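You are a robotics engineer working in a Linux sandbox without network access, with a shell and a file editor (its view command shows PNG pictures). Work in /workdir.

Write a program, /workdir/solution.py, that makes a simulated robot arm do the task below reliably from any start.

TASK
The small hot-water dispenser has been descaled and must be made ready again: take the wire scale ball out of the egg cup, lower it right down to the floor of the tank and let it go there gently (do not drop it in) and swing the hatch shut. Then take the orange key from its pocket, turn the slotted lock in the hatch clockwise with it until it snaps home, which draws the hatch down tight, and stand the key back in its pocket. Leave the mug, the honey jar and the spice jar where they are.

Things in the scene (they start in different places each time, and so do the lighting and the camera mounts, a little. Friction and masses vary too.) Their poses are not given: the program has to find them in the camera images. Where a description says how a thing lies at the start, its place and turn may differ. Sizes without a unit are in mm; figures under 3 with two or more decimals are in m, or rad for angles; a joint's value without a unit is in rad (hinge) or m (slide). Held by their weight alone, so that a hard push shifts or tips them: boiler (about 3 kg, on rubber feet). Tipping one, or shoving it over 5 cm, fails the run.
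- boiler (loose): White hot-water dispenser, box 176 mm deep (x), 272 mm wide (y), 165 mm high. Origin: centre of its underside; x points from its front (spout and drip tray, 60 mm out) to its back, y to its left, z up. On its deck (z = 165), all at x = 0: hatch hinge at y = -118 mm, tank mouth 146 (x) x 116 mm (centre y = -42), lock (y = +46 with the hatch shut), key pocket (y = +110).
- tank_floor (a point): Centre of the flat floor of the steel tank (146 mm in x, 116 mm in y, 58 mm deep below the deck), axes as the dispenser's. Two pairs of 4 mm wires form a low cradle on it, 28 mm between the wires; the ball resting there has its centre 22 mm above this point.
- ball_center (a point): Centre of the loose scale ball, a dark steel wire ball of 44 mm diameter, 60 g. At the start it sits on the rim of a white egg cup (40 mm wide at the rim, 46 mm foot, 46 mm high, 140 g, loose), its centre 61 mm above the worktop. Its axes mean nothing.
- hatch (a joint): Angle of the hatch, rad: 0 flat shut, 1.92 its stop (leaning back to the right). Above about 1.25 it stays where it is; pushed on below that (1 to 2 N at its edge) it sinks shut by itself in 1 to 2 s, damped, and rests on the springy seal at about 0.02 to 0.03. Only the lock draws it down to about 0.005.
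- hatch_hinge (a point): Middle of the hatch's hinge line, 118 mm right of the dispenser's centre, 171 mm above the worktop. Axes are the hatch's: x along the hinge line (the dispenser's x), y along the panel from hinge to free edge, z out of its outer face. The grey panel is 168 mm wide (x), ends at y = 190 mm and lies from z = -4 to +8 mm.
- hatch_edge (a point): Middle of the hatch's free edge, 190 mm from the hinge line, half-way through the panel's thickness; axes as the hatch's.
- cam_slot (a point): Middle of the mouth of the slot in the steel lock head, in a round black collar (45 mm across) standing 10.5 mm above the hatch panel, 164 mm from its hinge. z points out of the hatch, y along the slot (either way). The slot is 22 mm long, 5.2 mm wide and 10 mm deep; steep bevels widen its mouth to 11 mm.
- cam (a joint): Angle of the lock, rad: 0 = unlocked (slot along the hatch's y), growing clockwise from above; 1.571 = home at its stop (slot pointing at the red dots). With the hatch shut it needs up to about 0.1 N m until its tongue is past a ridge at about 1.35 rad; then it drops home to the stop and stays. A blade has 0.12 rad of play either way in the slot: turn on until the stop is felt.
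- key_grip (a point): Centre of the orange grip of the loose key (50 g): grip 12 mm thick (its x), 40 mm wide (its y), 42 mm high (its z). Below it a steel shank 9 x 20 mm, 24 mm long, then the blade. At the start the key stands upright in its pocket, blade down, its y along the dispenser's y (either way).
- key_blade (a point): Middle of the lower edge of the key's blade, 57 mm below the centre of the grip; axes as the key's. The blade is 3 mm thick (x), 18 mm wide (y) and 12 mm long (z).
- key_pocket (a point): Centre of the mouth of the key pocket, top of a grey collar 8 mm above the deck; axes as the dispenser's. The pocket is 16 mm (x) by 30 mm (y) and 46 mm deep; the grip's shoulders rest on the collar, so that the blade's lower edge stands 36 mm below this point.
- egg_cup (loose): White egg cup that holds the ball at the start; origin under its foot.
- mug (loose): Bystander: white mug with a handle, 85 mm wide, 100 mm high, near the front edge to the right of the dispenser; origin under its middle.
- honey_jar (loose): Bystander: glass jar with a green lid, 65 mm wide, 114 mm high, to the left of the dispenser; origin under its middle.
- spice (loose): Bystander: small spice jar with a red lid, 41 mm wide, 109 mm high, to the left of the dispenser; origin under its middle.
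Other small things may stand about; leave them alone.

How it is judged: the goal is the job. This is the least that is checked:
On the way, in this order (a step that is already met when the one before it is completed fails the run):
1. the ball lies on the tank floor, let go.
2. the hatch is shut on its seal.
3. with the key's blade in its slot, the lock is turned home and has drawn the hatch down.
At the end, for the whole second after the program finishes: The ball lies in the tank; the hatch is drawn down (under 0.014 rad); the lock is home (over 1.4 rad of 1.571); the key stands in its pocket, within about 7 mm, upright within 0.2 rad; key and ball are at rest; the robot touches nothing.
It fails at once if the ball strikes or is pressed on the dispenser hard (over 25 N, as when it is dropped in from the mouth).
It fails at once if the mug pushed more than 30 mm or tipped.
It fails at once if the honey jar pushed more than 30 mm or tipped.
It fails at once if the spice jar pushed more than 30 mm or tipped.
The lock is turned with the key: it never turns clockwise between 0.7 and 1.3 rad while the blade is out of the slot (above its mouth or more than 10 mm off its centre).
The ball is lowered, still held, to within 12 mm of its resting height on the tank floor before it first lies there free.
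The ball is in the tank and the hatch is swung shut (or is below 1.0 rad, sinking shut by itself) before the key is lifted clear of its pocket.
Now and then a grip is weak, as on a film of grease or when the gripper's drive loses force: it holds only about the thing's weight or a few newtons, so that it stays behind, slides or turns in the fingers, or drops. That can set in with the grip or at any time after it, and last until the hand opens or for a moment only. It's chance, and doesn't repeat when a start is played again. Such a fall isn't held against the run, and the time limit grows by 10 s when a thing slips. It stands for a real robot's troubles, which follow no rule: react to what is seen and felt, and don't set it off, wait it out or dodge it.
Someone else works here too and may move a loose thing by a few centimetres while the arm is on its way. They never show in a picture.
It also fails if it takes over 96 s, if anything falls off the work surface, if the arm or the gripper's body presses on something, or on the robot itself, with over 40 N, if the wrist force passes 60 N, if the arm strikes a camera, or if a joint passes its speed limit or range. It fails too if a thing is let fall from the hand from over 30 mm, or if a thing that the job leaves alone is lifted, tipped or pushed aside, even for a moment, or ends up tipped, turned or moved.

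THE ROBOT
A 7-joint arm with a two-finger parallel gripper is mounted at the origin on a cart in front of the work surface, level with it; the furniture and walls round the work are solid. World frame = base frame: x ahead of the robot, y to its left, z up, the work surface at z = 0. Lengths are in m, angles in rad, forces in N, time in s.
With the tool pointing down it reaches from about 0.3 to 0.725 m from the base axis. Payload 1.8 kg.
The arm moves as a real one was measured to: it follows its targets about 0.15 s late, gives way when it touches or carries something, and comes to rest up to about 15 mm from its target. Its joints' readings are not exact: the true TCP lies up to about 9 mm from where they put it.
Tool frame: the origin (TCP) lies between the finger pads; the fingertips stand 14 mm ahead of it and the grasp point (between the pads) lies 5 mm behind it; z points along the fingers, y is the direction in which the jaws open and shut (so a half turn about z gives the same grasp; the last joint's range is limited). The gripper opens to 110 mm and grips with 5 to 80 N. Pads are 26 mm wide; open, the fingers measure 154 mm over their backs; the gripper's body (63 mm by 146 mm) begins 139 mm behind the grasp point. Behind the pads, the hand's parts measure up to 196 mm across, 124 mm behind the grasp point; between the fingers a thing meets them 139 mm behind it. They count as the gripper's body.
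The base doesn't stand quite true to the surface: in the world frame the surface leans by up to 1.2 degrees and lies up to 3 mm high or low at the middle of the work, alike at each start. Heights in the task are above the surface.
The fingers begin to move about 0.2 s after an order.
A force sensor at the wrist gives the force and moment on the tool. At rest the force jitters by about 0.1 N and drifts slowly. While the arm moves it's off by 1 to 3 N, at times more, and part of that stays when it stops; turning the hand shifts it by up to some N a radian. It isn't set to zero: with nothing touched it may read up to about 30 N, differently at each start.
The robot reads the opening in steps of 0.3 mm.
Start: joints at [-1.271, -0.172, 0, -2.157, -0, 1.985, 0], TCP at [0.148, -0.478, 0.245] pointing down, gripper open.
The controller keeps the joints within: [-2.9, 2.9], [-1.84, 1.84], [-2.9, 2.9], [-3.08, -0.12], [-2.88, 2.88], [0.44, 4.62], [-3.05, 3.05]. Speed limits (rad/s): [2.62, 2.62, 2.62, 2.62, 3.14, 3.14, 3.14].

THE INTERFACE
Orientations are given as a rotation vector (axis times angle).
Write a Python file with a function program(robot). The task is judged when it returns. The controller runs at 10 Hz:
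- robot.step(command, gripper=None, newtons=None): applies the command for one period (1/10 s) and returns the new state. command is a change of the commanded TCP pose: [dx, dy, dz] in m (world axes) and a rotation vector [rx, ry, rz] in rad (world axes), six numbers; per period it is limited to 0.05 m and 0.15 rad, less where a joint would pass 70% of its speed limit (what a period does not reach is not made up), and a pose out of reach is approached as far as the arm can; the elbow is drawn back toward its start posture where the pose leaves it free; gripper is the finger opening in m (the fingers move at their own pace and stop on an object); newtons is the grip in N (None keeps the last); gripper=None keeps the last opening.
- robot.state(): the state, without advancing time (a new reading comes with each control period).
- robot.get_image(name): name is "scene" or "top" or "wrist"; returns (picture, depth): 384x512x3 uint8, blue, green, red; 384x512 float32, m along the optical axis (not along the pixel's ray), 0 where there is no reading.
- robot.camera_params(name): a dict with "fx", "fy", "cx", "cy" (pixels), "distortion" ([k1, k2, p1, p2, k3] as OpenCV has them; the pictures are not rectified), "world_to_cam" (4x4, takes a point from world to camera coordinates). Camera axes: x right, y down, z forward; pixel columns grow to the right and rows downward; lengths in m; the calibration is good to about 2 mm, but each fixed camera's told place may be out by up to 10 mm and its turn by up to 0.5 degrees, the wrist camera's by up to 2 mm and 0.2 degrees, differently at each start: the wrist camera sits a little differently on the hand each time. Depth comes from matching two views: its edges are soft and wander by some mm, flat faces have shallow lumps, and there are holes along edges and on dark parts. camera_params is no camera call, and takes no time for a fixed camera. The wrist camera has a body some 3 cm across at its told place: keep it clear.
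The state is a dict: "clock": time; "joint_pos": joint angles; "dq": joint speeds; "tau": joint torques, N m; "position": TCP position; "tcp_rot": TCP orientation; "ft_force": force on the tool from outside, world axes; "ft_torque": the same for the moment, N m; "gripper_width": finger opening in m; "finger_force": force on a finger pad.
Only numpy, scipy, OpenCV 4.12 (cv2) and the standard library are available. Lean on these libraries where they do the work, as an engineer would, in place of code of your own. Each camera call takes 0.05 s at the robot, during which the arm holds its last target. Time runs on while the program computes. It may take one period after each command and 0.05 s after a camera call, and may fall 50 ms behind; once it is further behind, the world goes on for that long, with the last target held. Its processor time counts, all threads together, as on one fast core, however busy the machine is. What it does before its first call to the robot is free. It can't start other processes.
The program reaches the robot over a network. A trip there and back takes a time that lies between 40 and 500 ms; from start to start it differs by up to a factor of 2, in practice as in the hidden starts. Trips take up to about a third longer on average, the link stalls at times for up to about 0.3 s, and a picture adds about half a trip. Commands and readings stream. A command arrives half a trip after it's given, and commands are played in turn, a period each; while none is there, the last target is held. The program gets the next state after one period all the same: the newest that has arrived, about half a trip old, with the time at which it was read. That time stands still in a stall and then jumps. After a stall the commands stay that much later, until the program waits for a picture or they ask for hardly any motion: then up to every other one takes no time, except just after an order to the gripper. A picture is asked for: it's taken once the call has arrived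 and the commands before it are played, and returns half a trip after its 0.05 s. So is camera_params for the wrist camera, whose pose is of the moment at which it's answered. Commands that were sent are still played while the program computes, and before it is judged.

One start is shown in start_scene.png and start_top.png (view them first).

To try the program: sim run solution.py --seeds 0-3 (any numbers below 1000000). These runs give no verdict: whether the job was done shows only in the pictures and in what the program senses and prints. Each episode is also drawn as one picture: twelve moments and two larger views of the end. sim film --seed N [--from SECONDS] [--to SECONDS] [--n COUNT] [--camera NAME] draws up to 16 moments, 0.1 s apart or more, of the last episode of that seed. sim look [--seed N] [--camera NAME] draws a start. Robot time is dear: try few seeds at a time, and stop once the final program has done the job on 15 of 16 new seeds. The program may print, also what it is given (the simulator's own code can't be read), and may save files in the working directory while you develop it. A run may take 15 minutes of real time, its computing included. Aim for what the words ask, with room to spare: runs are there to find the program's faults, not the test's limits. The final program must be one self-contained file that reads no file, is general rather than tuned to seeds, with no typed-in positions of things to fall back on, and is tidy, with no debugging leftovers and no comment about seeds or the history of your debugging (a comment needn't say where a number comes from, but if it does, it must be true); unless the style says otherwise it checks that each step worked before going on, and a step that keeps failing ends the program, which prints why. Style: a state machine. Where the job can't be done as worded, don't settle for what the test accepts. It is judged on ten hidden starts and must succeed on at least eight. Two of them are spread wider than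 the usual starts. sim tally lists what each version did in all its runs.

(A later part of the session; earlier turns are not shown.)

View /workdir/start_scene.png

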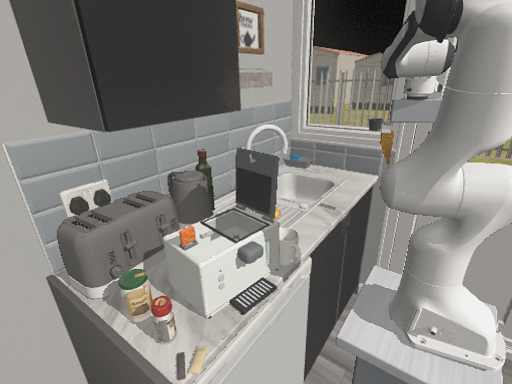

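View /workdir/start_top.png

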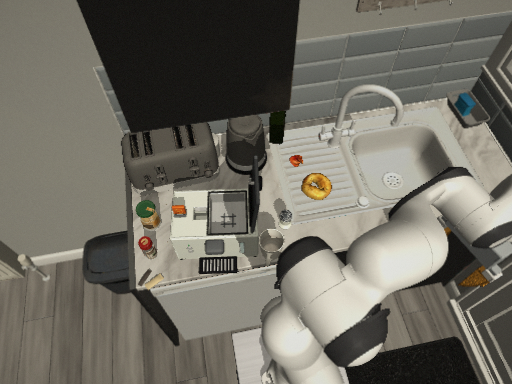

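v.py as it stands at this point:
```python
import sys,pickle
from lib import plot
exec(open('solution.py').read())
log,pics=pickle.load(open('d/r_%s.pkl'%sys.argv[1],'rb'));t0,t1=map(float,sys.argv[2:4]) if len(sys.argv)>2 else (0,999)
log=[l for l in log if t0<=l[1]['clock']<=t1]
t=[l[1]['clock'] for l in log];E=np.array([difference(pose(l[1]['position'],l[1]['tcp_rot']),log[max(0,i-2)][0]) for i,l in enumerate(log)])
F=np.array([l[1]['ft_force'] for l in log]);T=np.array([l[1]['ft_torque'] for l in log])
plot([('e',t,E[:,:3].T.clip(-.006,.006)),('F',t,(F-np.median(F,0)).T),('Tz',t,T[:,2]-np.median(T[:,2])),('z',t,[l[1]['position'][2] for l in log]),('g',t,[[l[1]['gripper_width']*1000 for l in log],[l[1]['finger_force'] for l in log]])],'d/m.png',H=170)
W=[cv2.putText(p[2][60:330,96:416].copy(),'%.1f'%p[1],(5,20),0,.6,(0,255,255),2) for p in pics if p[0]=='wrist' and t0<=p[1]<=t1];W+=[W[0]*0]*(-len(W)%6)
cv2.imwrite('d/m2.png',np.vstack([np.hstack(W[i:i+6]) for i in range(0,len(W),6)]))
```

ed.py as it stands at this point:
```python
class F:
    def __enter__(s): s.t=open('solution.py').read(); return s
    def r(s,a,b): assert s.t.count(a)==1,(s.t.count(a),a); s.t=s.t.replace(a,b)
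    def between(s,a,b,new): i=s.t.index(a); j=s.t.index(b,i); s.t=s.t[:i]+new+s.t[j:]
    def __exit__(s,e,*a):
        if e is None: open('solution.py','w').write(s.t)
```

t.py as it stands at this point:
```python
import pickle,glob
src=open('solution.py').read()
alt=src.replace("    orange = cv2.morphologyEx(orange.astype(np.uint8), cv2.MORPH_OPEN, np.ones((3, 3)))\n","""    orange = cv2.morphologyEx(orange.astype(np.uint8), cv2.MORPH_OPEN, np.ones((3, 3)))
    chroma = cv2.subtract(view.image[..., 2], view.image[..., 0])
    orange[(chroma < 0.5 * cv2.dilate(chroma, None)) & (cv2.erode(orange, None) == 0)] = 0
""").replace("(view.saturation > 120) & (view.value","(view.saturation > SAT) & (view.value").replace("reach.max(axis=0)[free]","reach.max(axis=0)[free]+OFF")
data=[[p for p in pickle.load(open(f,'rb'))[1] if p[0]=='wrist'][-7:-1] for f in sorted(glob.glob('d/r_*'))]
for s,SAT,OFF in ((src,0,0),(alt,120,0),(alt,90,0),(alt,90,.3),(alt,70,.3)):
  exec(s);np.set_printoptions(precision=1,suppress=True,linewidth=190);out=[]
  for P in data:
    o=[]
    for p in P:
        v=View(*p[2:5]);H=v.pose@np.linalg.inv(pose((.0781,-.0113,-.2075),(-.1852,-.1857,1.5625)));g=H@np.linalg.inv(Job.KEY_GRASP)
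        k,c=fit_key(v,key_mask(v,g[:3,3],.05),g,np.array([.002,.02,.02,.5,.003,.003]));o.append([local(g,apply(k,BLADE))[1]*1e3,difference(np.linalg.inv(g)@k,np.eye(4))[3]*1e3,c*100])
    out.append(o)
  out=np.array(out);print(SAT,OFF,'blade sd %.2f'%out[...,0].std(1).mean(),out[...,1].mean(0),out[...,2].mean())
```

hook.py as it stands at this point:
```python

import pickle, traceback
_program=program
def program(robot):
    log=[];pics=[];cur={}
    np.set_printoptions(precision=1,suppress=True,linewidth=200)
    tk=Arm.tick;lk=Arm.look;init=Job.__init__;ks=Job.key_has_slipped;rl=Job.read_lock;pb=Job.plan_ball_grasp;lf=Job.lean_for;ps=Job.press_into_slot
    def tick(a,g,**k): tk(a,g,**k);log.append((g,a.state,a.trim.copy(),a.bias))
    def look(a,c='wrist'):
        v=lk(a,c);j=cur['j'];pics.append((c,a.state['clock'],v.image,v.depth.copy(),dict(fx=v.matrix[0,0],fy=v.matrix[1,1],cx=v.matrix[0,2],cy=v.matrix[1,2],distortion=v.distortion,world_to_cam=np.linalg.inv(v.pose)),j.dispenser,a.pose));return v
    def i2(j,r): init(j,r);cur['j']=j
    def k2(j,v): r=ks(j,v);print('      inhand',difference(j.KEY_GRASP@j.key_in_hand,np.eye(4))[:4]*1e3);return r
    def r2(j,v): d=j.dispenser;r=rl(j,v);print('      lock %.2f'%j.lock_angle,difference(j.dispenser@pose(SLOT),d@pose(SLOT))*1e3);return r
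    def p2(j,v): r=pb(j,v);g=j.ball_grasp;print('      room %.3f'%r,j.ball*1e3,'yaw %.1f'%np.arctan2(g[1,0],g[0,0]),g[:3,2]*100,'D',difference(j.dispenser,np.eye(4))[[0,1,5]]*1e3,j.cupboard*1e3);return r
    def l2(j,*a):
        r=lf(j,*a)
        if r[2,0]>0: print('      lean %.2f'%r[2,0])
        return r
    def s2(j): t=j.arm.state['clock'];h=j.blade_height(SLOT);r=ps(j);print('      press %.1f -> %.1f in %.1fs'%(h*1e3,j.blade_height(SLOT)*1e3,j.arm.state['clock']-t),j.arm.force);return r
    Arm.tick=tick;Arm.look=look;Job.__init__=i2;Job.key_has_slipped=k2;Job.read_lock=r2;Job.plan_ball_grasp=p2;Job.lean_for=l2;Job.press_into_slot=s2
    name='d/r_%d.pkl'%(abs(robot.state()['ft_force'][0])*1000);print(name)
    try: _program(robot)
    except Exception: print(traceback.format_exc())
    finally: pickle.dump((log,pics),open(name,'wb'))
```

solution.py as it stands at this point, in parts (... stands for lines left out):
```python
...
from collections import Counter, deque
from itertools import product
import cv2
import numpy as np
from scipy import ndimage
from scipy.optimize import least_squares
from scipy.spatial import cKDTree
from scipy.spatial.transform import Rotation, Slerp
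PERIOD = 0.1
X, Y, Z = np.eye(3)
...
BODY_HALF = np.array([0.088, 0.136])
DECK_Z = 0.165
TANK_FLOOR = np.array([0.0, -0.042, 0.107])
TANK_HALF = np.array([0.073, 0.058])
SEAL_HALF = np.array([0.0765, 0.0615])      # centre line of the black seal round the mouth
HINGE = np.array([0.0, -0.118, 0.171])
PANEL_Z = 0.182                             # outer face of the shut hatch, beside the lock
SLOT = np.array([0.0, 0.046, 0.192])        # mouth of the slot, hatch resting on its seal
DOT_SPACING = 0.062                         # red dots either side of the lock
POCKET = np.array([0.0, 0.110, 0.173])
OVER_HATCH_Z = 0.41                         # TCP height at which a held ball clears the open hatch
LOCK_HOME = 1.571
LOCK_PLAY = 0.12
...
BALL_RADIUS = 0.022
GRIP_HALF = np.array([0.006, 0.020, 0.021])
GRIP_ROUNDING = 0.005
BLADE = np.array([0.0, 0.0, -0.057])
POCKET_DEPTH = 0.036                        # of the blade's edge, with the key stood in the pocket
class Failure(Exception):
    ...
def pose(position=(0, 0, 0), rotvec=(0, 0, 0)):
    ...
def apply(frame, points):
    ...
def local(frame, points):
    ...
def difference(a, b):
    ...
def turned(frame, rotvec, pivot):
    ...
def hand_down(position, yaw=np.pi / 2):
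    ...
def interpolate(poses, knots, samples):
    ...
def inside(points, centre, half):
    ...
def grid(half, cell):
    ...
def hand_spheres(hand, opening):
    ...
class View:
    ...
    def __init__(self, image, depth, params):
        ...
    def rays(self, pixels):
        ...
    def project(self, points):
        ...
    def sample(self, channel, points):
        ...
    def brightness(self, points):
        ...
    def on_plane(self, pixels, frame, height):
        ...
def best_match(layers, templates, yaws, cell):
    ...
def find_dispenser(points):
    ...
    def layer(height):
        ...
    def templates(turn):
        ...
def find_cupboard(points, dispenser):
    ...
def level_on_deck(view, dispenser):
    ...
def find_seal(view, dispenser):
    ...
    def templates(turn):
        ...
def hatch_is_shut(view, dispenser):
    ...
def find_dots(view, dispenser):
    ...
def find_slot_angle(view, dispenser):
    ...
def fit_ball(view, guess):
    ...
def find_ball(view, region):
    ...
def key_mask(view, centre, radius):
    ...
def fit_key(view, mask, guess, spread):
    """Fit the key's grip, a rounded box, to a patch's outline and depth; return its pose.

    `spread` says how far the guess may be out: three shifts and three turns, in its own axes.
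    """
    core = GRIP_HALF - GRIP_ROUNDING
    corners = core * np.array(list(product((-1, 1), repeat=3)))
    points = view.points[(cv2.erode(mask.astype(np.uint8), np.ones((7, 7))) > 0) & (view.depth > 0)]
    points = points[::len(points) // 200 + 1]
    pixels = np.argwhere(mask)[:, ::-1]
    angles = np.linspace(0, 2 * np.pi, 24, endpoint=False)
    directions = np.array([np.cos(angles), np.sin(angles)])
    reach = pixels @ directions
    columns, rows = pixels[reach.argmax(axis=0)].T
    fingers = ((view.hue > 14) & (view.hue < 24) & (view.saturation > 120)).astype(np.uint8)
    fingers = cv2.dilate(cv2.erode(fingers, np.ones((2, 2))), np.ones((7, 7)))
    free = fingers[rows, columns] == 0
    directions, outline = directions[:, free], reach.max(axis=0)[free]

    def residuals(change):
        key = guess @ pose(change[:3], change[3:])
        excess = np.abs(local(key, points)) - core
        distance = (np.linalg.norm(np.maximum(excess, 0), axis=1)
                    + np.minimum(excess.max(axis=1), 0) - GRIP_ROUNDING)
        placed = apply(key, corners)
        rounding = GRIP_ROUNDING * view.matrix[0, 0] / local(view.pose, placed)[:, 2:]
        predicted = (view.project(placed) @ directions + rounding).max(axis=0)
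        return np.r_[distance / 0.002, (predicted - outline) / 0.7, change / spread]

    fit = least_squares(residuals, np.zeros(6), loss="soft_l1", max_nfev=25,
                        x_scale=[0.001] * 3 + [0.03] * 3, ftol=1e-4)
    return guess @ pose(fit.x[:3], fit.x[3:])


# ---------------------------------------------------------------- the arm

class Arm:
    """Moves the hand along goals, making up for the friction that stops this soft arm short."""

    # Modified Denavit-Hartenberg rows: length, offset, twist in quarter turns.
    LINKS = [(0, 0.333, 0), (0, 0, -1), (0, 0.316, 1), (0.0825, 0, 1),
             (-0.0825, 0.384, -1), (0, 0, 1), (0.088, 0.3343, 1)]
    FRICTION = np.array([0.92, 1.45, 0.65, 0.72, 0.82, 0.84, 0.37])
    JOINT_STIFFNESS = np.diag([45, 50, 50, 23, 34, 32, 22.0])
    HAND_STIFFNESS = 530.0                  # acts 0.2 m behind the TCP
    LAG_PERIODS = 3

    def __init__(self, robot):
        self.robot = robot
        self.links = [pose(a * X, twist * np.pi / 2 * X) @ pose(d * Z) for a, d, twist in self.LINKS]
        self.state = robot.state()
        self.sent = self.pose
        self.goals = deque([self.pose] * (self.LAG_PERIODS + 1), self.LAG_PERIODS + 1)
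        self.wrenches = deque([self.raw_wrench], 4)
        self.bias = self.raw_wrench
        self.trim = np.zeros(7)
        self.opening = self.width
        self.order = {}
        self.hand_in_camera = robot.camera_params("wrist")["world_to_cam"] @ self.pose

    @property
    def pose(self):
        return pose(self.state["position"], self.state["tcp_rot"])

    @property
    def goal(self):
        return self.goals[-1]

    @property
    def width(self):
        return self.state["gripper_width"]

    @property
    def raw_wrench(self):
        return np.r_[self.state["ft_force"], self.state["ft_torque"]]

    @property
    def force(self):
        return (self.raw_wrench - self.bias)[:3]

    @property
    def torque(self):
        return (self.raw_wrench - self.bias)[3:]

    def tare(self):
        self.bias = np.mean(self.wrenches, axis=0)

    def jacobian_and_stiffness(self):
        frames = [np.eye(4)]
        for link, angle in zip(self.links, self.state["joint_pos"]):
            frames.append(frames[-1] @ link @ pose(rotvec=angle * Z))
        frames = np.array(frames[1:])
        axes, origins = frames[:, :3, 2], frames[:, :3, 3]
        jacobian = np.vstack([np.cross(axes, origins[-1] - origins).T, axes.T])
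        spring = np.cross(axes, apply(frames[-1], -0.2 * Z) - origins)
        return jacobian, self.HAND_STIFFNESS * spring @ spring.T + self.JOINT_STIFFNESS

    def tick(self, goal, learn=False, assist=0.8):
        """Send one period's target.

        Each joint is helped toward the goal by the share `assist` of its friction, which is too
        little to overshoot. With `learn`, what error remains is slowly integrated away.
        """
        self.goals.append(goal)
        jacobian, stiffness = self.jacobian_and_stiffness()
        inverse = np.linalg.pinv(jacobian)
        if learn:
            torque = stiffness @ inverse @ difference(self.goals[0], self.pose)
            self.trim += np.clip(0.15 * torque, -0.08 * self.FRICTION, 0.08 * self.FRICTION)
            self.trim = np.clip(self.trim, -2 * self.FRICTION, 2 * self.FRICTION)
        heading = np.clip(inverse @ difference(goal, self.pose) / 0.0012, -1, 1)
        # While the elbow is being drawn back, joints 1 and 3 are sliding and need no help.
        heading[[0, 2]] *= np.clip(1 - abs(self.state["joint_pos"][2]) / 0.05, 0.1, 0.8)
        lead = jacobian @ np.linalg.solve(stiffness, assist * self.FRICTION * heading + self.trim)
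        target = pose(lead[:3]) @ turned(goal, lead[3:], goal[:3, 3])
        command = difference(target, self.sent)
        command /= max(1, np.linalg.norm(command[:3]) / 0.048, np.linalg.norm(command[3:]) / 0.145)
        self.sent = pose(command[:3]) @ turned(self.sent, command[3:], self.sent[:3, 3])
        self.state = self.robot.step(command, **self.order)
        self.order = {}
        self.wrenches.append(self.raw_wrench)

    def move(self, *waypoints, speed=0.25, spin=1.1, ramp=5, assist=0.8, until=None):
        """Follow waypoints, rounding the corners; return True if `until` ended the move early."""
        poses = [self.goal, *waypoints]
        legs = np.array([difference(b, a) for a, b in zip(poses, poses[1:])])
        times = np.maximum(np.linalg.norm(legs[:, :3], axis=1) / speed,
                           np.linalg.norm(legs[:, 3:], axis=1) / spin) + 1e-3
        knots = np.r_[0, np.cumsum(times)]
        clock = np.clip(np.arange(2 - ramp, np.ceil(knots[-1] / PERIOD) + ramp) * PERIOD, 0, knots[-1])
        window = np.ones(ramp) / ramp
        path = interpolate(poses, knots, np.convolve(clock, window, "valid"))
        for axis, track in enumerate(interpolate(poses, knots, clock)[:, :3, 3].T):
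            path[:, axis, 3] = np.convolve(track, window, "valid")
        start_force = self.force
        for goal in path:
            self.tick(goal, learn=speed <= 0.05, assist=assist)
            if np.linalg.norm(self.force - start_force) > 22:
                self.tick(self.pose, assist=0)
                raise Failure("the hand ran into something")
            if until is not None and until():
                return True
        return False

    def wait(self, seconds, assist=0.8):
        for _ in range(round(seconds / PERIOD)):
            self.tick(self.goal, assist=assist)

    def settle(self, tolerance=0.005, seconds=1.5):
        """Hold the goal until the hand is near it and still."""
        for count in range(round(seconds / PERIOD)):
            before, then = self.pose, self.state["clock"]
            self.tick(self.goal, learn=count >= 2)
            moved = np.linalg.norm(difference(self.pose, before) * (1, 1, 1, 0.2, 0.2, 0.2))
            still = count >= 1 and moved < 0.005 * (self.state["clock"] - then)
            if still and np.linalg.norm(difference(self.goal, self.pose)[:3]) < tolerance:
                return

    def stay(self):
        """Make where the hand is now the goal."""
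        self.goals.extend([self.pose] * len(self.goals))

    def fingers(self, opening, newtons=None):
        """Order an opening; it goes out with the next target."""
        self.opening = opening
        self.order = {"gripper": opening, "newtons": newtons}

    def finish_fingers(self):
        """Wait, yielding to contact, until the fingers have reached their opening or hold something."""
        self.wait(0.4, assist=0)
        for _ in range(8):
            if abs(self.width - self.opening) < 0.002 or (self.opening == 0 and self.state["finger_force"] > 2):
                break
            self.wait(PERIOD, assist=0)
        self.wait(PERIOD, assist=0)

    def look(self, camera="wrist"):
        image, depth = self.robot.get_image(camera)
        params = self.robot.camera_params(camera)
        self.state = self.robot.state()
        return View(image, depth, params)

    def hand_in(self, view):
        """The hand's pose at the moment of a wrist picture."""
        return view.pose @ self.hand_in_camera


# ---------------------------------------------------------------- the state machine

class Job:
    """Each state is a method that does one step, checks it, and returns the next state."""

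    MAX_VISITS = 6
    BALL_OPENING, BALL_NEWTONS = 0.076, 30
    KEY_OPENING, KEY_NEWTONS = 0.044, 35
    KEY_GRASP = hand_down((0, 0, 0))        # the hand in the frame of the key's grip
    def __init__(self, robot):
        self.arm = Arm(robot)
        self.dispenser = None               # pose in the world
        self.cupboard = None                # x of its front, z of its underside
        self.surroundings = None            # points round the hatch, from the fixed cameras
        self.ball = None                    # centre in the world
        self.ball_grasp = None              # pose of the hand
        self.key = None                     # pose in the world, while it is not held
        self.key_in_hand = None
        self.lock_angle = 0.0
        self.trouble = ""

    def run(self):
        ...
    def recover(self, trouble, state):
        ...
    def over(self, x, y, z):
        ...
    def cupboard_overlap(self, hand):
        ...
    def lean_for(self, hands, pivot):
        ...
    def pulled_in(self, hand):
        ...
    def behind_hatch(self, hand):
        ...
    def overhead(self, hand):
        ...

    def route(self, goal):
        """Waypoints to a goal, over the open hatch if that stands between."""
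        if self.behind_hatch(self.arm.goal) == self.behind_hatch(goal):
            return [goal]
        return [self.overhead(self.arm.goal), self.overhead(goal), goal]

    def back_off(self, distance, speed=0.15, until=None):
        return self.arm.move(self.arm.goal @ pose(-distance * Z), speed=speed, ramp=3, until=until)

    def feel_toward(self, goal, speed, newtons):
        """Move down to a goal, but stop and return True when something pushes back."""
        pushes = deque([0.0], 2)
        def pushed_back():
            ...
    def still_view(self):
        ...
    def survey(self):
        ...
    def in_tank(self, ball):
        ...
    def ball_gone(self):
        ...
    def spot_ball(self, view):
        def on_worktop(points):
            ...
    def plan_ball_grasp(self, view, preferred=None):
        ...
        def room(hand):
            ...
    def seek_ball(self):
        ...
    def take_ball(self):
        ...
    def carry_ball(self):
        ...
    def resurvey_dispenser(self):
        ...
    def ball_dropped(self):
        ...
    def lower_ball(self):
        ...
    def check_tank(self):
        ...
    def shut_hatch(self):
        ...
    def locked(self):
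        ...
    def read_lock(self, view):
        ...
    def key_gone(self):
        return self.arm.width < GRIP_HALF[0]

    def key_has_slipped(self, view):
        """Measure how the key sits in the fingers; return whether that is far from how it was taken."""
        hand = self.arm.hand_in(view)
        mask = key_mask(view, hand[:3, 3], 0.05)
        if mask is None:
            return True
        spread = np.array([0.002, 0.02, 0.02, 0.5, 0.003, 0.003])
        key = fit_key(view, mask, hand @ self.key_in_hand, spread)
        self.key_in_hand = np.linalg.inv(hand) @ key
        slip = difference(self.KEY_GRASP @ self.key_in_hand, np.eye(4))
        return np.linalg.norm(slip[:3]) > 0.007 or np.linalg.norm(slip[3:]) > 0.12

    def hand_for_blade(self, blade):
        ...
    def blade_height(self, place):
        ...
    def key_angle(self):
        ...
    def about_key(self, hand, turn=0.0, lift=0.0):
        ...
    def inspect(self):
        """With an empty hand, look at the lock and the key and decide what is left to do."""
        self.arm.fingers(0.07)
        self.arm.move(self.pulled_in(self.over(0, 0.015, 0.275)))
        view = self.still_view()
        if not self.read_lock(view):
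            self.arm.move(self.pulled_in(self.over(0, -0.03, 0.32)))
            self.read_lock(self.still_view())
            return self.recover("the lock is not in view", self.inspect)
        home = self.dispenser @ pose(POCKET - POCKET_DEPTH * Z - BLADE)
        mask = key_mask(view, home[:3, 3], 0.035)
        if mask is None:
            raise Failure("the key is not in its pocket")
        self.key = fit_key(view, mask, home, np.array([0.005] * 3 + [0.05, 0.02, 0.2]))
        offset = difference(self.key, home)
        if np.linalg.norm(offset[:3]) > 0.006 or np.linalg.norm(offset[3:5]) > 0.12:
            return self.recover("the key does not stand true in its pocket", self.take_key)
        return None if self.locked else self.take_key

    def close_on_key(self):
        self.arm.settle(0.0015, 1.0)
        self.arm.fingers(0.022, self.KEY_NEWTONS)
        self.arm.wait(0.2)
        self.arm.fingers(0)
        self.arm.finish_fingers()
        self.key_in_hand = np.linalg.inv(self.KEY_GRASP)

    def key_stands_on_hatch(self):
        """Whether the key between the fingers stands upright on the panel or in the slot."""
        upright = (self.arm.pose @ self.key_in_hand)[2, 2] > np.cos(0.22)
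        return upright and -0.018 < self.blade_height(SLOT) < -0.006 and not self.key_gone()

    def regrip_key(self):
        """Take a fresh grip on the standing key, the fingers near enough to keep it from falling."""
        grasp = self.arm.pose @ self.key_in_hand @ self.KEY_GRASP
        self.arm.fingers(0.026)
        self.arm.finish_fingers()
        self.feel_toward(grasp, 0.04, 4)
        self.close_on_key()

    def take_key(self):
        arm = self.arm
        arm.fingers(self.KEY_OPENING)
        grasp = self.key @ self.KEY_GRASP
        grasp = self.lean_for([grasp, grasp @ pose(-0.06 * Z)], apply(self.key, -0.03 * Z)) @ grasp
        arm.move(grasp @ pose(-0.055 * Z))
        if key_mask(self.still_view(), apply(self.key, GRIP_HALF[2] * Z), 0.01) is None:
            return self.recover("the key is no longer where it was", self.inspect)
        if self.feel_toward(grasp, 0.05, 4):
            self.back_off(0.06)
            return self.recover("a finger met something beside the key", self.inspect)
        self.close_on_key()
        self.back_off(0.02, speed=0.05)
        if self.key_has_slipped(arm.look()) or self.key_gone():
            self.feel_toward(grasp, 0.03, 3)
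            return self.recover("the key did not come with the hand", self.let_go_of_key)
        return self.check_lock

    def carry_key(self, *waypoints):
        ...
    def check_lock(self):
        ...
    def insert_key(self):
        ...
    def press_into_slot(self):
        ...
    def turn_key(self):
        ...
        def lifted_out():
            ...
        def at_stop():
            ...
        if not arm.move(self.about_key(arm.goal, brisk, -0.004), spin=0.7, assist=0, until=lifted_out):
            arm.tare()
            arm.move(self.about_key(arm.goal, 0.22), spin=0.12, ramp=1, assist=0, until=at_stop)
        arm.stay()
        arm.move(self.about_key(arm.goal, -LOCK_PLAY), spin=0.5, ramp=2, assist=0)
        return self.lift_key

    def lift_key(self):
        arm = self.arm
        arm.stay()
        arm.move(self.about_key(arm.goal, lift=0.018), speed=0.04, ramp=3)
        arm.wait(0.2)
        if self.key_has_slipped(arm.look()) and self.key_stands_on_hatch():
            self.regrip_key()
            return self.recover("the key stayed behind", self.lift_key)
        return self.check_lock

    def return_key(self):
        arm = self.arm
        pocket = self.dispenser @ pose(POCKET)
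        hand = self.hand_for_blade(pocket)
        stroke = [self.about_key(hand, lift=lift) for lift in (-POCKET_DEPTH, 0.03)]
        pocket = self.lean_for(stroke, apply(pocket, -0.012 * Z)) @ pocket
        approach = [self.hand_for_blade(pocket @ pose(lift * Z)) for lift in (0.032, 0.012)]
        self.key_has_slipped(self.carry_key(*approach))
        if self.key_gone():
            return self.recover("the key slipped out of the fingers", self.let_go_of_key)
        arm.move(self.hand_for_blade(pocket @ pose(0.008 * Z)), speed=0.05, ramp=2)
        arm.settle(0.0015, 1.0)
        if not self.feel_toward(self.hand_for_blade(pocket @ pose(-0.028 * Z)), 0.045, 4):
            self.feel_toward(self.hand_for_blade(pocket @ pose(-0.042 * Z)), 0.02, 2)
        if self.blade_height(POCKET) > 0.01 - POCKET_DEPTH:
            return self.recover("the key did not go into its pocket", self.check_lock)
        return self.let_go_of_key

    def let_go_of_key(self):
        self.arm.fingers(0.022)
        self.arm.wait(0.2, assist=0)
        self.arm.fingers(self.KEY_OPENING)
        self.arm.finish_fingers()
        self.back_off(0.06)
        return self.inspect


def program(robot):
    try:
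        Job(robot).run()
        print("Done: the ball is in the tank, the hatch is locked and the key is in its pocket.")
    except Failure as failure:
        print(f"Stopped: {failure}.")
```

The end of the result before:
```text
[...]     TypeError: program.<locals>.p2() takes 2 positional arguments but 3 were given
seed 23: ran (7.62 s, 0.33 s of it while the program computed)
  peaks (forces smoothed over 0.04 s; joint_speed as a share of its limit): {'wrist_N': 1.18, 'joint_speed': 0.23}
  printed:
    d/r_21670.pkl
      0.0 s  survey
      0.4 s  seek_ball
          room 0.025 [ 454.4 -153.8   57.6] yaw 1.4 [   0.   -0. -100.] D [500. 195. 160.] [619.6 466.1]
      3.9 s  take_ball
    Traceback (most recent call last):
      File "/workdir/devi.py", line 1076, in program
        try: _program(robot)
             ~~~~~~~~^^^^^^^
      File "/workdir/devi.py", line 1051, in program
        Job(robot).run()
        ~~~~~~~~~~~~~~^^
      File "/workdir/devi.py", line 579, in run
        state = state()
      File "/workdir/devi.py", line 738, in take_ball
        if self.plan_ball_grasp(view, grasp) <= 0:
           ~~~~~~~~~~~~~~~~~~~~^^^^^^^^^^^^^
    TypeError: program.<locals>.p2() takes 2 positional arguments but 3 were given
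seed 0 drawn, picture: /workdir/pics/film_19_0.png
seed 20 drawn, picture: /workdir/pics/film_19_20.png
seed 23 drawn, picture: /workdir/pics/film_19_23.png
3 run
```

```bash
cd /workdir; sed -i 's/def p2(j,v): r=pb(j,v)/def p2(j,*v): r=pb(j,*v)/' hook.py; { cat solution.py hook.py; echo "PLAN={8122:1,17659:2,21670:3}"; cat inj.py; } > devi.py; sim run devi.py --seeds 0,20,23
```

```text
seed 0: ran (78.58 s, 0.82 s of it while the program computed)
  peaks (forces smoothed over 0.04 s; joint_speed as a share of its limit): {'wrist_N': 4.99, 'joint_speed': 0.41}
  printed:
    d/r_8122.pkl
      0.0 s  survey
      0.3 s  seek_ball
          room 0.025 [ 415.9 -383.1   59.1] yaw 1.4 [   0.   -0. -100.] D [ 500.  150. -200.] [622.3 466.9]
      3.7 s  take_ball
          INJECT take_ball
          room 0.025 [ 414.5 -382.6   58.2] yaw 1.4 [   0.   -0. -100.] D [ 500.  150. -200.] [622.3 466.9]
             the ball or a thing near it has moved
      6.1 s  take_ball
          room 0.025 [ 414.8 -382.    58.4] yaw 1.4 [   0.   -0. -100.] D [ 500.  150. -200.] [622.3 466.9]
     12.1 s  carry_ball
          INJECT carry_ball
     15.2 s  ball_dropped
             the ball slipped out of the fingers
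     18.1 s  seek_ball
          room 0.025 [ 416.4 -294.7   22.3] yaw 1.4 [   0.   -0. -100.] D [ 500.  150. -200.] [622.3 466.9]
     20.6 s  take_ball
          room 0.025 [ 414.2 -292.    20.6] yaw 1.4 [   0.   -0. -100.] D [ 500.  150. -200.] [622.3 466.9]
     27.8 s  carry_ball
          INJECT carry_ball
     33.2 s  lower_ball
     38.6 s  check_tank
     39.5 s  shut_hatch
     45.1 s  inspect
          lock 0.28 [ 1.1 -3.1 -0.3 -2.8  0.1 -2.6]
     46.9 s  take_key
          INJECT take_key
             the key is no longer where it was
     48.4 s  inspect
          lock 0.28 [ 15.3 -21.8   0.8   5.    0.4  -1.8]
     50.4 s  take_key
          inhand [ 0.5  0.   0.3 -8.7]
     55.4 s  check_lock
          lock 0.29 [-0.1 -0.1 -0.9 -0.5 -0.2  0.3]
          inhand [  0.7   0.2   0.3 -22.2]
     57.5 s  insert_key
          press -10.2 -> -10.4 in 0.5s [ 0.4 -0.2  2. ]
          inhand [ 0.6 -0.1  0.3 -9.7]
     60.7 s  turn_key
     65.4 s  lift_key
          inhand [  0.7   0.    0.3 -15.5]
     66.5 s  check_lock
          lock 1.57 [-0.4  0.4  0.3 -0.3  0.4  3.4]
          inhand [  0.8   0.3   0.3 -24.4]
     69.3 s  return_key
          inhand [  0.7   0.    0.1 -14.5]
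     74.2 s  let_go_of_key
     75.7 s  inspect
          lock 1.58 [ 0.5 -0.1 -0.5 -1.3  1.2 -2. ]
    Done: the ball is in the tank, the hatch is locked and the key is in its pocket.
seed 20: ran (65.89 s, 0.84 s of it while the program computed)
  peaks (forces smoothed over 0.04 s; joint_speed as a share of its limit): {'wrist_N': 4.78, 'joint_speed': 0.34}
  printed:
    d/r_17659.pkl
      0.0 s  survey
      0.3 s  seek_ball
          room 0.025 [ 455.7 -240.3   56.2] yaw 1.4 [   0.   -0. -100.] D [480. 160. -40.] [618.5 472.1]
      3.9 s  take_ball
          room 0.025 [ 457.5 -237.2   57.4] yaw 1.4 [   0.   -0. -100.] D [480. 160. -40.] [618.5 472.1]
     10.8 s  carry_ball
     16.1 s  lower_ball
     21.8 s  check_tank
     23.0 s  shut_hatch
     28.6 s  inspect
          INJECT inspect
          lock 0.16 [ 17.  -30.6   0.6   7.7  -3.7  78.7]
     30.3 s  take_key
          inhand [ 0.3  0.7  1.2 15.6]
     35.0 s  check_lock
          INJECT check_lock
          lock 0.17 [-0.6  0.6  0.3 -8.   0.9  7.5]
          inhand [  0.4  -0.2 -20.   35.7]
             the key slid down onto the hatch
     40.6 s  lift_key
          inhand [ 0.5 -0.4  0.3  2.6]
     41.7 s  check_lock
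          lock 0.17 [ 0.   0.3  0.2 -0.3  1.3 -4.1]
          inhand [ 0.5 -0.2  0.4 -8.3]
     43.0 s  insert_key
          press -9.7 -> -9.9 in 0.3s [ 0.1 -0.2  2.2]
          inhand [ 0.5 -0.3  0.5 -4.5]
     47.0 s  turn_key
     52.0 s  lift_key
          INJECT lift_key
          inhand [ -3.8  -0.9 -10.7 125.8]
     53.5 s  check_lock
          lock 1.56 [ 0.   0.8 -0.5  2.3 -3.2  5.9]
          inhand [ -3.8  -0.9 -10.7 125.8]
             the key has shifted in the fingers
     56.4 s  return_key
          inhand [ -3.8  -0.9 -10.7 125.8]
     61.4 s  let_go_of_key
     62.9 s  inspect
          lock 1.56 [-0.1 -0.   0.4 -2.1  2.1  1.1]
    Stopped: the key is not in its pocket.
seed 23: ran (66.13 s, 0.78 s of it while the program computed)
  peaks (forces smoothed over 0.04 s; joint_speed as a share of its limit): {'wrist_N': 13.05, 'joint_speed': 0.36}
  printed:
    d/r_21670.pkl
      0.0 s  survey
      0.4 s  seek_ball
          room 0.025 [ 454.6 -153.5   57.5] yaw 1.4 [   0.   -0. -100.] D [500. 195. 160.] [619.6 466.1]
      3.8 s  take_ball
          room 0.025 [ 456.6 -149.2   60. ] yaw 1.4 [   0.   -0. -100.] D [500. 195. 160.] [619.6 466.1]
     10.9 s  carry_ball
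     15.4 s  lower_ball
     21.1 s  check_tank
     22.1 s  shut_hatch
     27.7 s  inspect
          lock 0.16 [ 1.1 -1.5 -0.5  4.1 -0.2 -2.8]
     29.5 s  take_key
          inhand [0.6 1.6 1.2 6.9]
     35.1 s  check_lock
          lock 0.17 [-0.5  1.1 -0.2 -0.5 -0.1  4.1]
          inhand [0.6 1.6 1.4 7.6]
     37.3 s  insert_key
          INJECT insert_key
          press -4.8 -> -8.4 in 2.2s [-4.2 -0.6  3.9]
          inhand [ 0.4  0.8  5.2 18.4]
     42.7 s  turn_key
     47.5 s  lift_key
          inhand [ 0.5  0.7  5.1 18.4]
     48.6 s  check_lock
          lock 1.59 [-0.9 -4.2  0.4  0.  -0.7  2.2]
          inhand [ 0.8  0.8  5.  30. ]
     51.3 s  return_key
          INJECT return_key
          inhand [ 0.7  0.8  5.  29.1]
             the key did not go into its pocket
     54.6 s  check_lock
          lock 1.60 [  1.5 -11.1  -0.2  -0.    0.3   1.2]
          inhand [ 0.7  0.8  5.1 31.1]
     56.7 s  return_key
          inhand [ 0.6  0.8  5.1 26.7]
     61.3 s  let_go_of_key
     62.8 s  inspect
          lock 1.58 [ 0.4 -0.7 -0.1  0.4  0.8 -1.2]
    Done: the ball is in the tank, the hatch is locked and the key is in its pocket.
seed 0 drawn, picture: /workdir/pics/film_22_0.png
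seed 20 drawn, picture: /workdir/pics/film_22_20.png
seed 23 drawn, picture: /workdir/pics/film_22_23.png
3 run
```

```bash
cd /workdir; python3 v.py 17659 46 70; cp d/m2.png d/m3.png; python3 v.py 21670 36 57
```

View /workdir/d/m3.png

View /workdir/d/m.png

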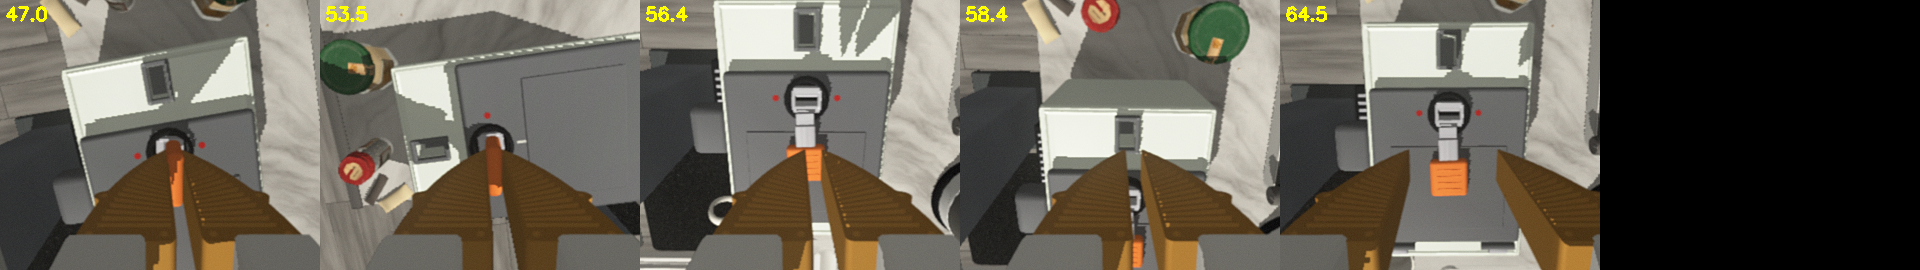

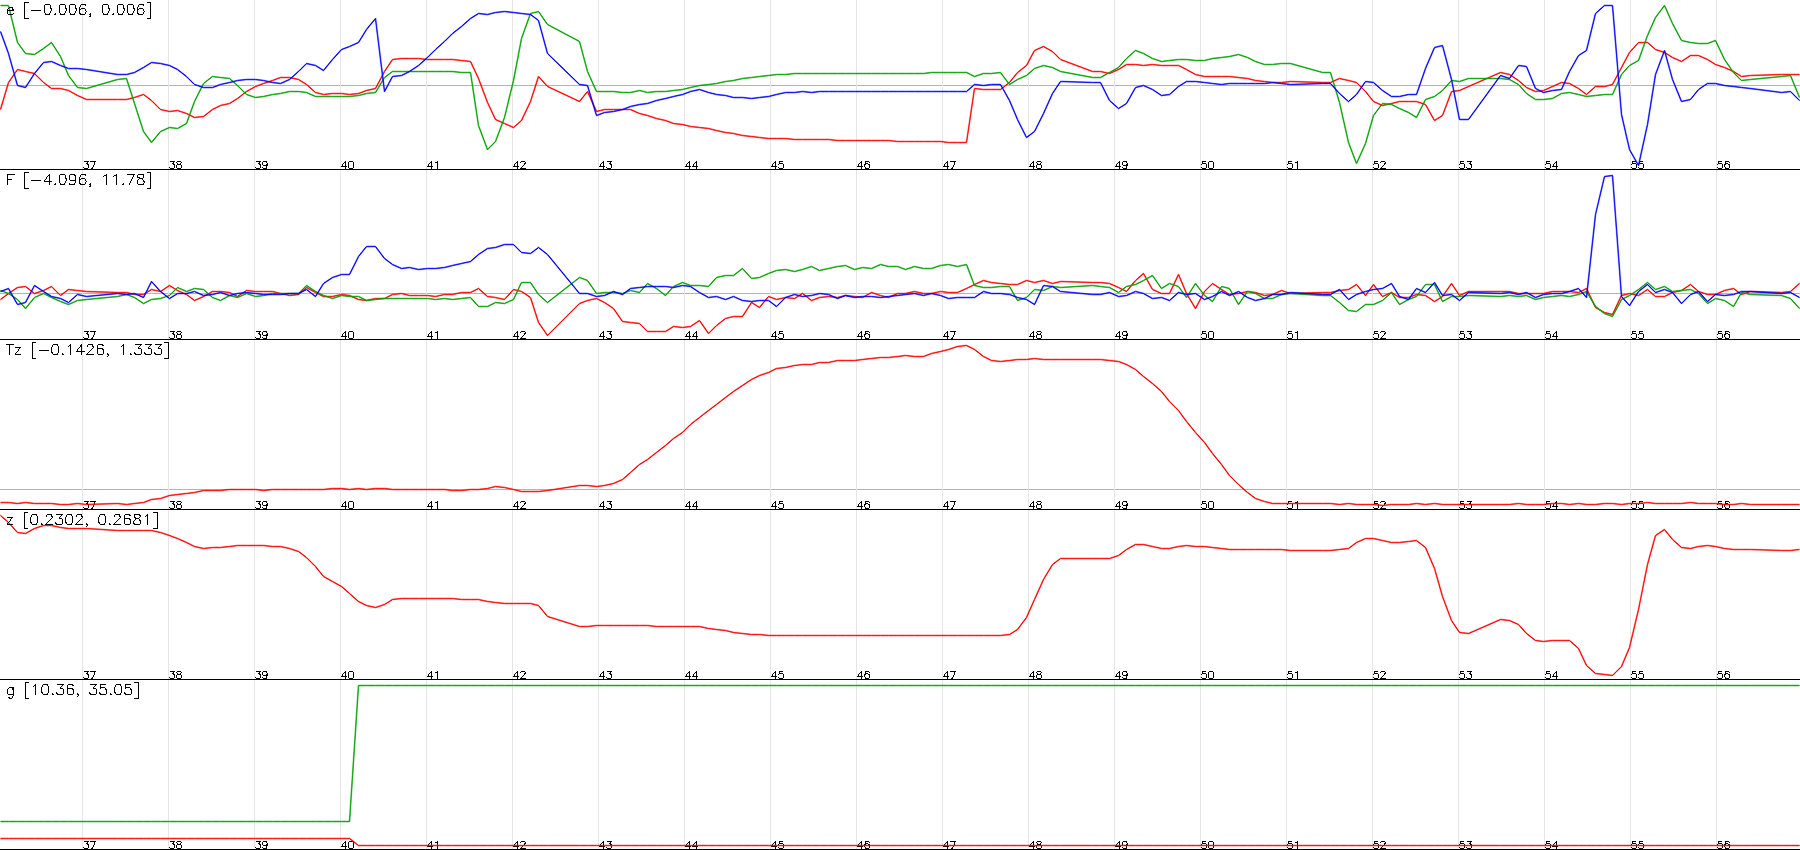

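```bash
cd /workdir; python3 - <<'E'
from ed import F
with F() as f:
    f.r('''# ---------------------------------------------------------------- the arm
''','''def fit_lying_key(view, mask):
    """Pose of the key lying on a broad face, its x pointing down; the shank tells its ends apart."""
    points = view.points[mask & view.valid]
    middle = np.median(points, axis=0)
    (_, _), _, degrees = cv2.minAreaRect(1000 * points[:, :2])
    flat = pose(middle - GRIP_HALF[0] * Z, np.radians(degrees) * Z) @ pose(rotvec=np.pi / 2 * Y)
    spread = np.array([0.01] * 3 + [0.3] * 3)
    flat = fit_key(view, mask, flat, spread)
    strips = np.array([[(-0.0045, y, z) for z in np.linspace(-0.027, -0.042, 8)]
                       for y in (-0.004, 0.004, -0.018, 0.018)])

    def shank_misfit(key):
        places = apply(key, strips)
        gaps = np.median(view.sample(view.depth, places) - local(view.pose, places)[..., 2], axis=1)
        return np.abs(gaps[:2]).sum() - np.minimum(gaps[2:], 0.006).sum()

    guess = min((flat @ pose(rotvec=quarter * np.pi / 2 * X) for quarter in range(4)), key=shank_misfit)
    return fit_key(view, mask, guess, spread)


# ---------------------------------------------------------------- the arm
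''')
    f.between("    def jacobian_and_stiffness","        axes, origins",'''    def frames(self, joints):
        """The frames of the seven joints; the last one is the tool's."""
        frames = [np.eye(4)]
        for link, angle in zip(self.links, joints):
            frames.append(frames[-1] @ link @ pose(rotvec=angle * Z))
        return np.array(frames[1:])

    def joints_for(self, goal):
        """Joint angles for a hand pose, with the elbow upright and the last joint within a half turn."""
        joints = least_squares(lambda q: np.r_[difference(goal, self.frames(q)[-1]), q[2]],
                               self.state["joint_pos"], x_scale=[0.1] * 6 + [1], max_nfev=40).x
        joints[6] = (joints[6] + np.pi) % (2 * np.pi) - np.pi
        return joints

    def swing(self, goal):
        """Waypoints to a goal along which each joint turns evenly, for large turns of the hand."""
        steps = np.linspace(self.state["joint_pos"], self.joints_for(goal), 9)[1:-1]
        return [self.frames(joints)[-1] for joints in steps] + [goal]

    def jacobian_and_stiffness(self):
        frames = self.frames(self.state["joint_pos"])
''')
    f.r('''        self.key_in_hand = None
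''','''        self.key_grasp = None               # the hand in the key's frame, as it was meant
        self.key_in_hand = None             # the key in the hand's frame, as last seen
        self.key_in_sight = False
''')
    f.r("return self.arm.width < GRIP_HALF[0]","return self.arm.width < GRIP_HALF[0] or not self.key_in_sight")
    f.between('''        if mask is None:
            return True''',"        return np.linalg.norm(slip[:3])",'''        self.key_in_sight = mask is not None
        if mask is None:
            return True
        # Between the pads the key can slide across the jaws' axis, and turn about it.
        jaws = np.abs(self.key_grasp[:3, 1]) > 0.5
        spread = np.r_[np.where(jaws, 0.002, 0.02), np.where(jaws, 0.5, 0.003)]
        self.key_in_hand = np.linalg.inv(hand) @ fit_key(view, mask, hand @ self.key_in_hand, spread)
        slip = difference(self.key_grasp @ self.key_in_hand, np.eye(4))
''')
    f.r('''        self.arm.move(self.pulled_in(self.over(0, 0.015, 0.275)))
''','''        self.swing_to(self.pulled_in(self.over(0, 0.015, 0.275)))
''')
    f.r('''    def back_off(self''','''    def swing_to(self, goal, until=None):
        *way, _ = self.arm.swing(goal)
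        self.arm.move(*map(self.pulled_in, way), goal, until=until)

    def back_off(self''')
    f.between('''        if not self.read_lock(view):
            self.arm.move(self.pulled_in(self.over(0, -0.03''',"        self.key = fit_key(view, mask, home",'''        lock_seen = self.read_lock(view)
        home = self.dispenser @ pose(POCKET - POCKET_DEPTH * Z - BLADE)
        mask = key_mask(view, apply(home, GRIP_HALF[2] * Z), 0.022)
        if mask is None and self.key_grasp is not None:
            return self.recover("the key is not in its pocket", self.seek_key)
        if mask is None or not lock_seen:
            self.arm.move(self.pulled_in(self.over(0, -0.03, 0.32)))
            self.read_lock(self.still_view())
            return self.recover("the lock and the key are not both in view", self.inspect)
''')
    f.between("    def close_on_key","    def key_stands_on_hatch",'''    def close_on_key(self, grasp):
        self.key_grasp, self.key_in_hand, self.key_in_sight = grasp, np.linalg.inv(grasp), True
        self.arm.settle(0.0015, 1.0)
        self.arm.fingers(self.key_width() + 0.01, self.KEY_NEWTONS)
        self.arm.wait(0.2)
        self.arm.fingers(0)
        self.arm.finish_fingers()

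    def open_from_key(self):
        self.arm.fingers(self.key_width() + 0.01)
        self.arm.wait(0.2, assist=0)
        self.arm.fingers(self.key_width() + self.KEY_ROOM)
        self.arm.finish_fingers()
        self.back_off(0.06)

    def key_width(self):
        """The grip's size between the jaws."""
        return 2 * GRIP_HALF @ np.abs(self.key_grasp[:3, 1])

''')
    f.t=f.t.replace("self.close_on_key()","self.close_on_key(self.KEY_GRASP)")
    f.r("KEY_OPENING, KEY_NEWTONS = 0.044, 35","KEY_ROOM, KEY_NEWTONS = 0.032, 35       # the jaws open by KEY_ROOM more than the key needs")
    f.r("        arm.fingers(self.KEY_OPENING)\n        grasp","        arm.fingers(2 * GRIP_HALF[0] + self.KEY_ROOM)\n        grasp")
    f.between("    def lift_key","    def return_key",'''    def lift_key(self):
        """Lift the key a little; if it slips, set it down where it stood and grip it afresh."""
        arm = self.arm
        arm.stay()
        stand = arm.goal @ self.key_in_hand @ pose(BLADE - 0.003 * Z)
        arm.move(self.about_key(arm.goal, lift=0.018), speed=0.04, ramp=3)
        arm.wait(0.2)
        if self.key_has_slipped(arm.look()):
            if self.key_gone():
                return self.recover("the key slipped out of the fingers", self.let_go_of_key)
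            if not self.key_stands_on_hatch():
                self.feel_toward(self.hand_for_blade(stand), 0.03, 2)
                self.key_has_slipped(self.still_view())
            if self.key_stands_on_hatch():
                self.regrip_key()
                return self.recover("the key slipped as it was lifted", self.lift_key)
        return self.check_lock

''')
    f.r('''            return self.recover("the key did not go into its pocket", self.check_lock)
''','''            state = self.check_lock if self.key_grasp is self.KEY_GRASP else self.return_key
            return self.recover("the key did not go into its pocket", state)
''')
    f.between("    def let_go_of_key","\n\ndef program",'''    def let_go_of_key(self):
        self.open_from_key()
        return self.inspect

    # A fallen key

    def seek_key(self):
        """Look over the whole top of the dispenser for the key."""
        self.arm.fingers(2 * GRIP_HALF[1] + self.KEY_ROOM)
        self.swing_to(self.pulled_in(self.over(0, -0.07, 0.32)))
        view = self.still_view()
        mask = key_mask(view, apply(self.dispenser, PANEL_Z * Z), 0.17)
        if mask is None:
            raise Failure("the key is not on the dispenser any more")
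        if np.median(local(self.dispenser, view.points[mask & view.valid])[:, 2]) > PANEL_Z + 0.026:
            self.read_lock(view)
            return self.inspect
        self.key = fit_lying_key(view, mask)
        return self.raise_key

    def edge_grasp(self, slant, destination):
        """A grasp across the lying key's narrow sides, the hand slanting away from the blade.

        Of the two such grasps, it is the one that keeps the last joint further from its limits,
        here and with the key at `destination`.
        """
        grasps = [pose(rotvec=(slant - np.pi / 2) * Y) @ hand_down(0.012 * Z, yaw) for yaw in (0, np.pi)]
        return min(grasps, key=lambda grasp: max(abs(self.arm.joints_for(key @ grasp)[6])
                                                 for key in (self.key, destination)))

    def pick_up_lying_key(self, grasp, height):
        arm = self.arm
        hand = self.key @ grasp
        self.swing_to(pose(0.05 * Z) @ hand)
        arm.move(pose(0.018 * Z) @ hand, speed=0.1, ramp=3)
        arm.settle(0.002)
        if self.feel_toward(pose(-0.002 * Z) @ hand, 0.025, 2):
            arm.move(pose(0.001 * Z) @ arm.goal, ramp=1)
        self.close_on_key(grasp)
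        arm.move(pose(height * Z) @ arm.goal, speed=0.1, ramp=3)
        self.key_has_slipped(arm.look())
        return not self.key_gone()

    def raise_key(self):
        """Pick the key up with the hand at 45 degrees; half a turn of the hand stands it upright."""
        upright = self.dispenser @ pose(POCKET + 0.045 * Z - BLADE)
        grasp = self.edge_grasp(np.pi / 4, upright)
        if self.cupboard_overlap(pose(0.08 * Z) @ self.key @ grasp) > 0 or self.key[0, 2] > 0.3:
            return self.swivel_key
        if not self.pick_up_lying_key(grasp, 0.08):
            return self.recover("the lying key did not come with the hand", self.let_go_of_key)
        self.swing_to(upright @ grasp, until=self.key_gone)
        return self.return_key

    def swivel_key(self):
        """Lay the key down again pointing away from the robot, where a slanting hand has room."""
        heading = np.copysign(0.8, -self.key[1, 2])
        laid = (self.dispenser @ pose((-0.03, -0.04, PANEL_Z + GRIP_HALF[0]), (heading + np.pi) * Z)
                @ pose(rotvec=np.pi / 2 * Y))
        grasp = self.edge_grasp(0, laid)
        if self.cupboard_overlap(pose(0.05 * Z) @ self.key @ grasp) > 0.008:
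            raise Failure("the key has fallen too near the cupboard")
        if not self.pick_up_lying_key(grasp, 0.022):
            return self.recover("the lying key did not come with the hand", self.let_go_of_key)
        self.swing_to(pose(0.02 * Z) @ laid @ grasp)
        self.arm.settle()
        self.feel_toward(pose(-0.008 * Z) @ laid @ grasp, 0.03, 2)
        self.open_from_key()
        return self.seek_key
''')
E
cat > t.py <<'E'
import pickle,time
exec(open('solution.py').read());np.set_printoptions(precision=2,suppress=True,linewidth=190)
log,pics=pickle.load(open('d/r_17659.pkl','rb'));p=pics[-1];v=View(*p[2:5]);D=p[5]
k=fit_lying_key(v,key_mask(v,apply(D,PANEL_Z*Z),.17));print(np.linalg.inv(D)@k*[1,1,1,1e3])
class Rb:
    def state(s): return log[-1][1]
    def camera_params(s,n): return p[4]
j=Job(Rb());j.dispenser=D;j.cupboard=(.62,.465);up=D@pose(POCKET+.045*Z-BLADE)
for h in (-1.85,-1.57,-.8,-.3,0,.3,.8,1.57,1.85):
    j.key=D@pose((0,0,.188),(h+np.pi)*Z)@pose(rotvec=np.pi/2*Y);t=time.process_time();g=j.edge_grasp(np.pi/4,up);t=time.process_time()-t
    a=j.arm;s0=a.state;H=pose(.08*Z)@j.key@g;w1=a.swing(H);q=a.joints_for(H);a.state=dict(s0,joint_pos=q);w=a.swing(up@g);q2=a.joints_for(up@g);a.state=dict(s0,joint_pos=q2);w3=a.swing(j.over(0,.015,.275));a.state=s0
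    print(h,'%.2fs'%t,q,q2,abs(difference(a.frames(q2)[-1],up@g)).max()<1e-4,'ov %.3f'%j.cupboard_overlap(H),'minz %.3f %.3f %.3f'%(min(x[2,3] for x in w1),min(apply(x@np.linalg.inv(g),BLADE)[2] for x in w),min(x[2,3] for x in w3)))
E
python3 t.py
```

```text
[[  -0.02    1.      0.02    0.27]
 [   0.09    0.02   -1.    -23.76]
 [  -1.     -0.02   -0.09  187.75]
 [   0.      0.      0.   1000.  ]]
-1.85 0.10s [ 0.64  0.47 -0.   -1.34 -0.49  1.2  -0.68] [ 0.65 -0.46  0.   -2.62 -1.04  2.61  1.46] True ov 0.011 minz 0.267 0.221 0.274
-1.57 0.11s [ 0.7   0.29  0.   -1.63 -0.59  1.4  -0.8 ] [ 0.65 -0.46  0.   -2.62 -1.04  2.61  1.46] True ov 0.000 minz 0.260 0.221 0.274
-0.8 0.10s [ 0.75 -0.23 -0.   -2.33 -0.88  1.96 -1.16] [ 0.65 -0.46 -0.   -2.62 -1.04  2.61  1.46] True ov 0.000 minz 0.257 0.221 0.274
-0.3 0.09s [ 0.57 -0.55 -0.   -2.68 -1.02  2.45 -1.55] [ 0.65 -0.46  0.   -2.62 -1.04  2.61  1.46] True ov 0.000 minz 0.272 0.221 0.274
0 0.11s [ 0.35 -0.66 -0.   -2.83 -0.93  2.84 -1.99] [ 0.65 -0.46 -0.   -2.62 -1.04  2.61  1.46] True ov 0.000 minz 0.276 0.221 0.274
0.3 0.07s [ 0.31 -0.69  0.   -2.96 -0.07  3.08  0.07] [ 0.65 -0.46 -0.   -2.62 -1.04  2.61 -1.68] True ov 0.000 minz 0.268 0.209 0.274
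0.8 0.06s [ 0.15 -0.61 -0.   -2.75  1.02  2.61 -1.44] [ 0.65 -0.46 -0.   -2.62 -1.04  2.61 -1.68] True ov 0.000 minz 0.275 0.194 0.274
1.57 0.05s [-0.14 -0.13 -0.   -2.22  0.83  1.85  1.09] [ 0.65 -0.46  0.   -2.62 -1.04  2.61  1.46] True ov 0.000 minz 0.255 0.151 0.274
1.85 0.05s [-0.13  0.06 -0.   -1.97  0.72  1.64  0.95] [ 0.65 -0.46 -0.   -2.62 -1.04  2.61  1.46] True ov 0.004 minz 0.254 0.155 0.274
```

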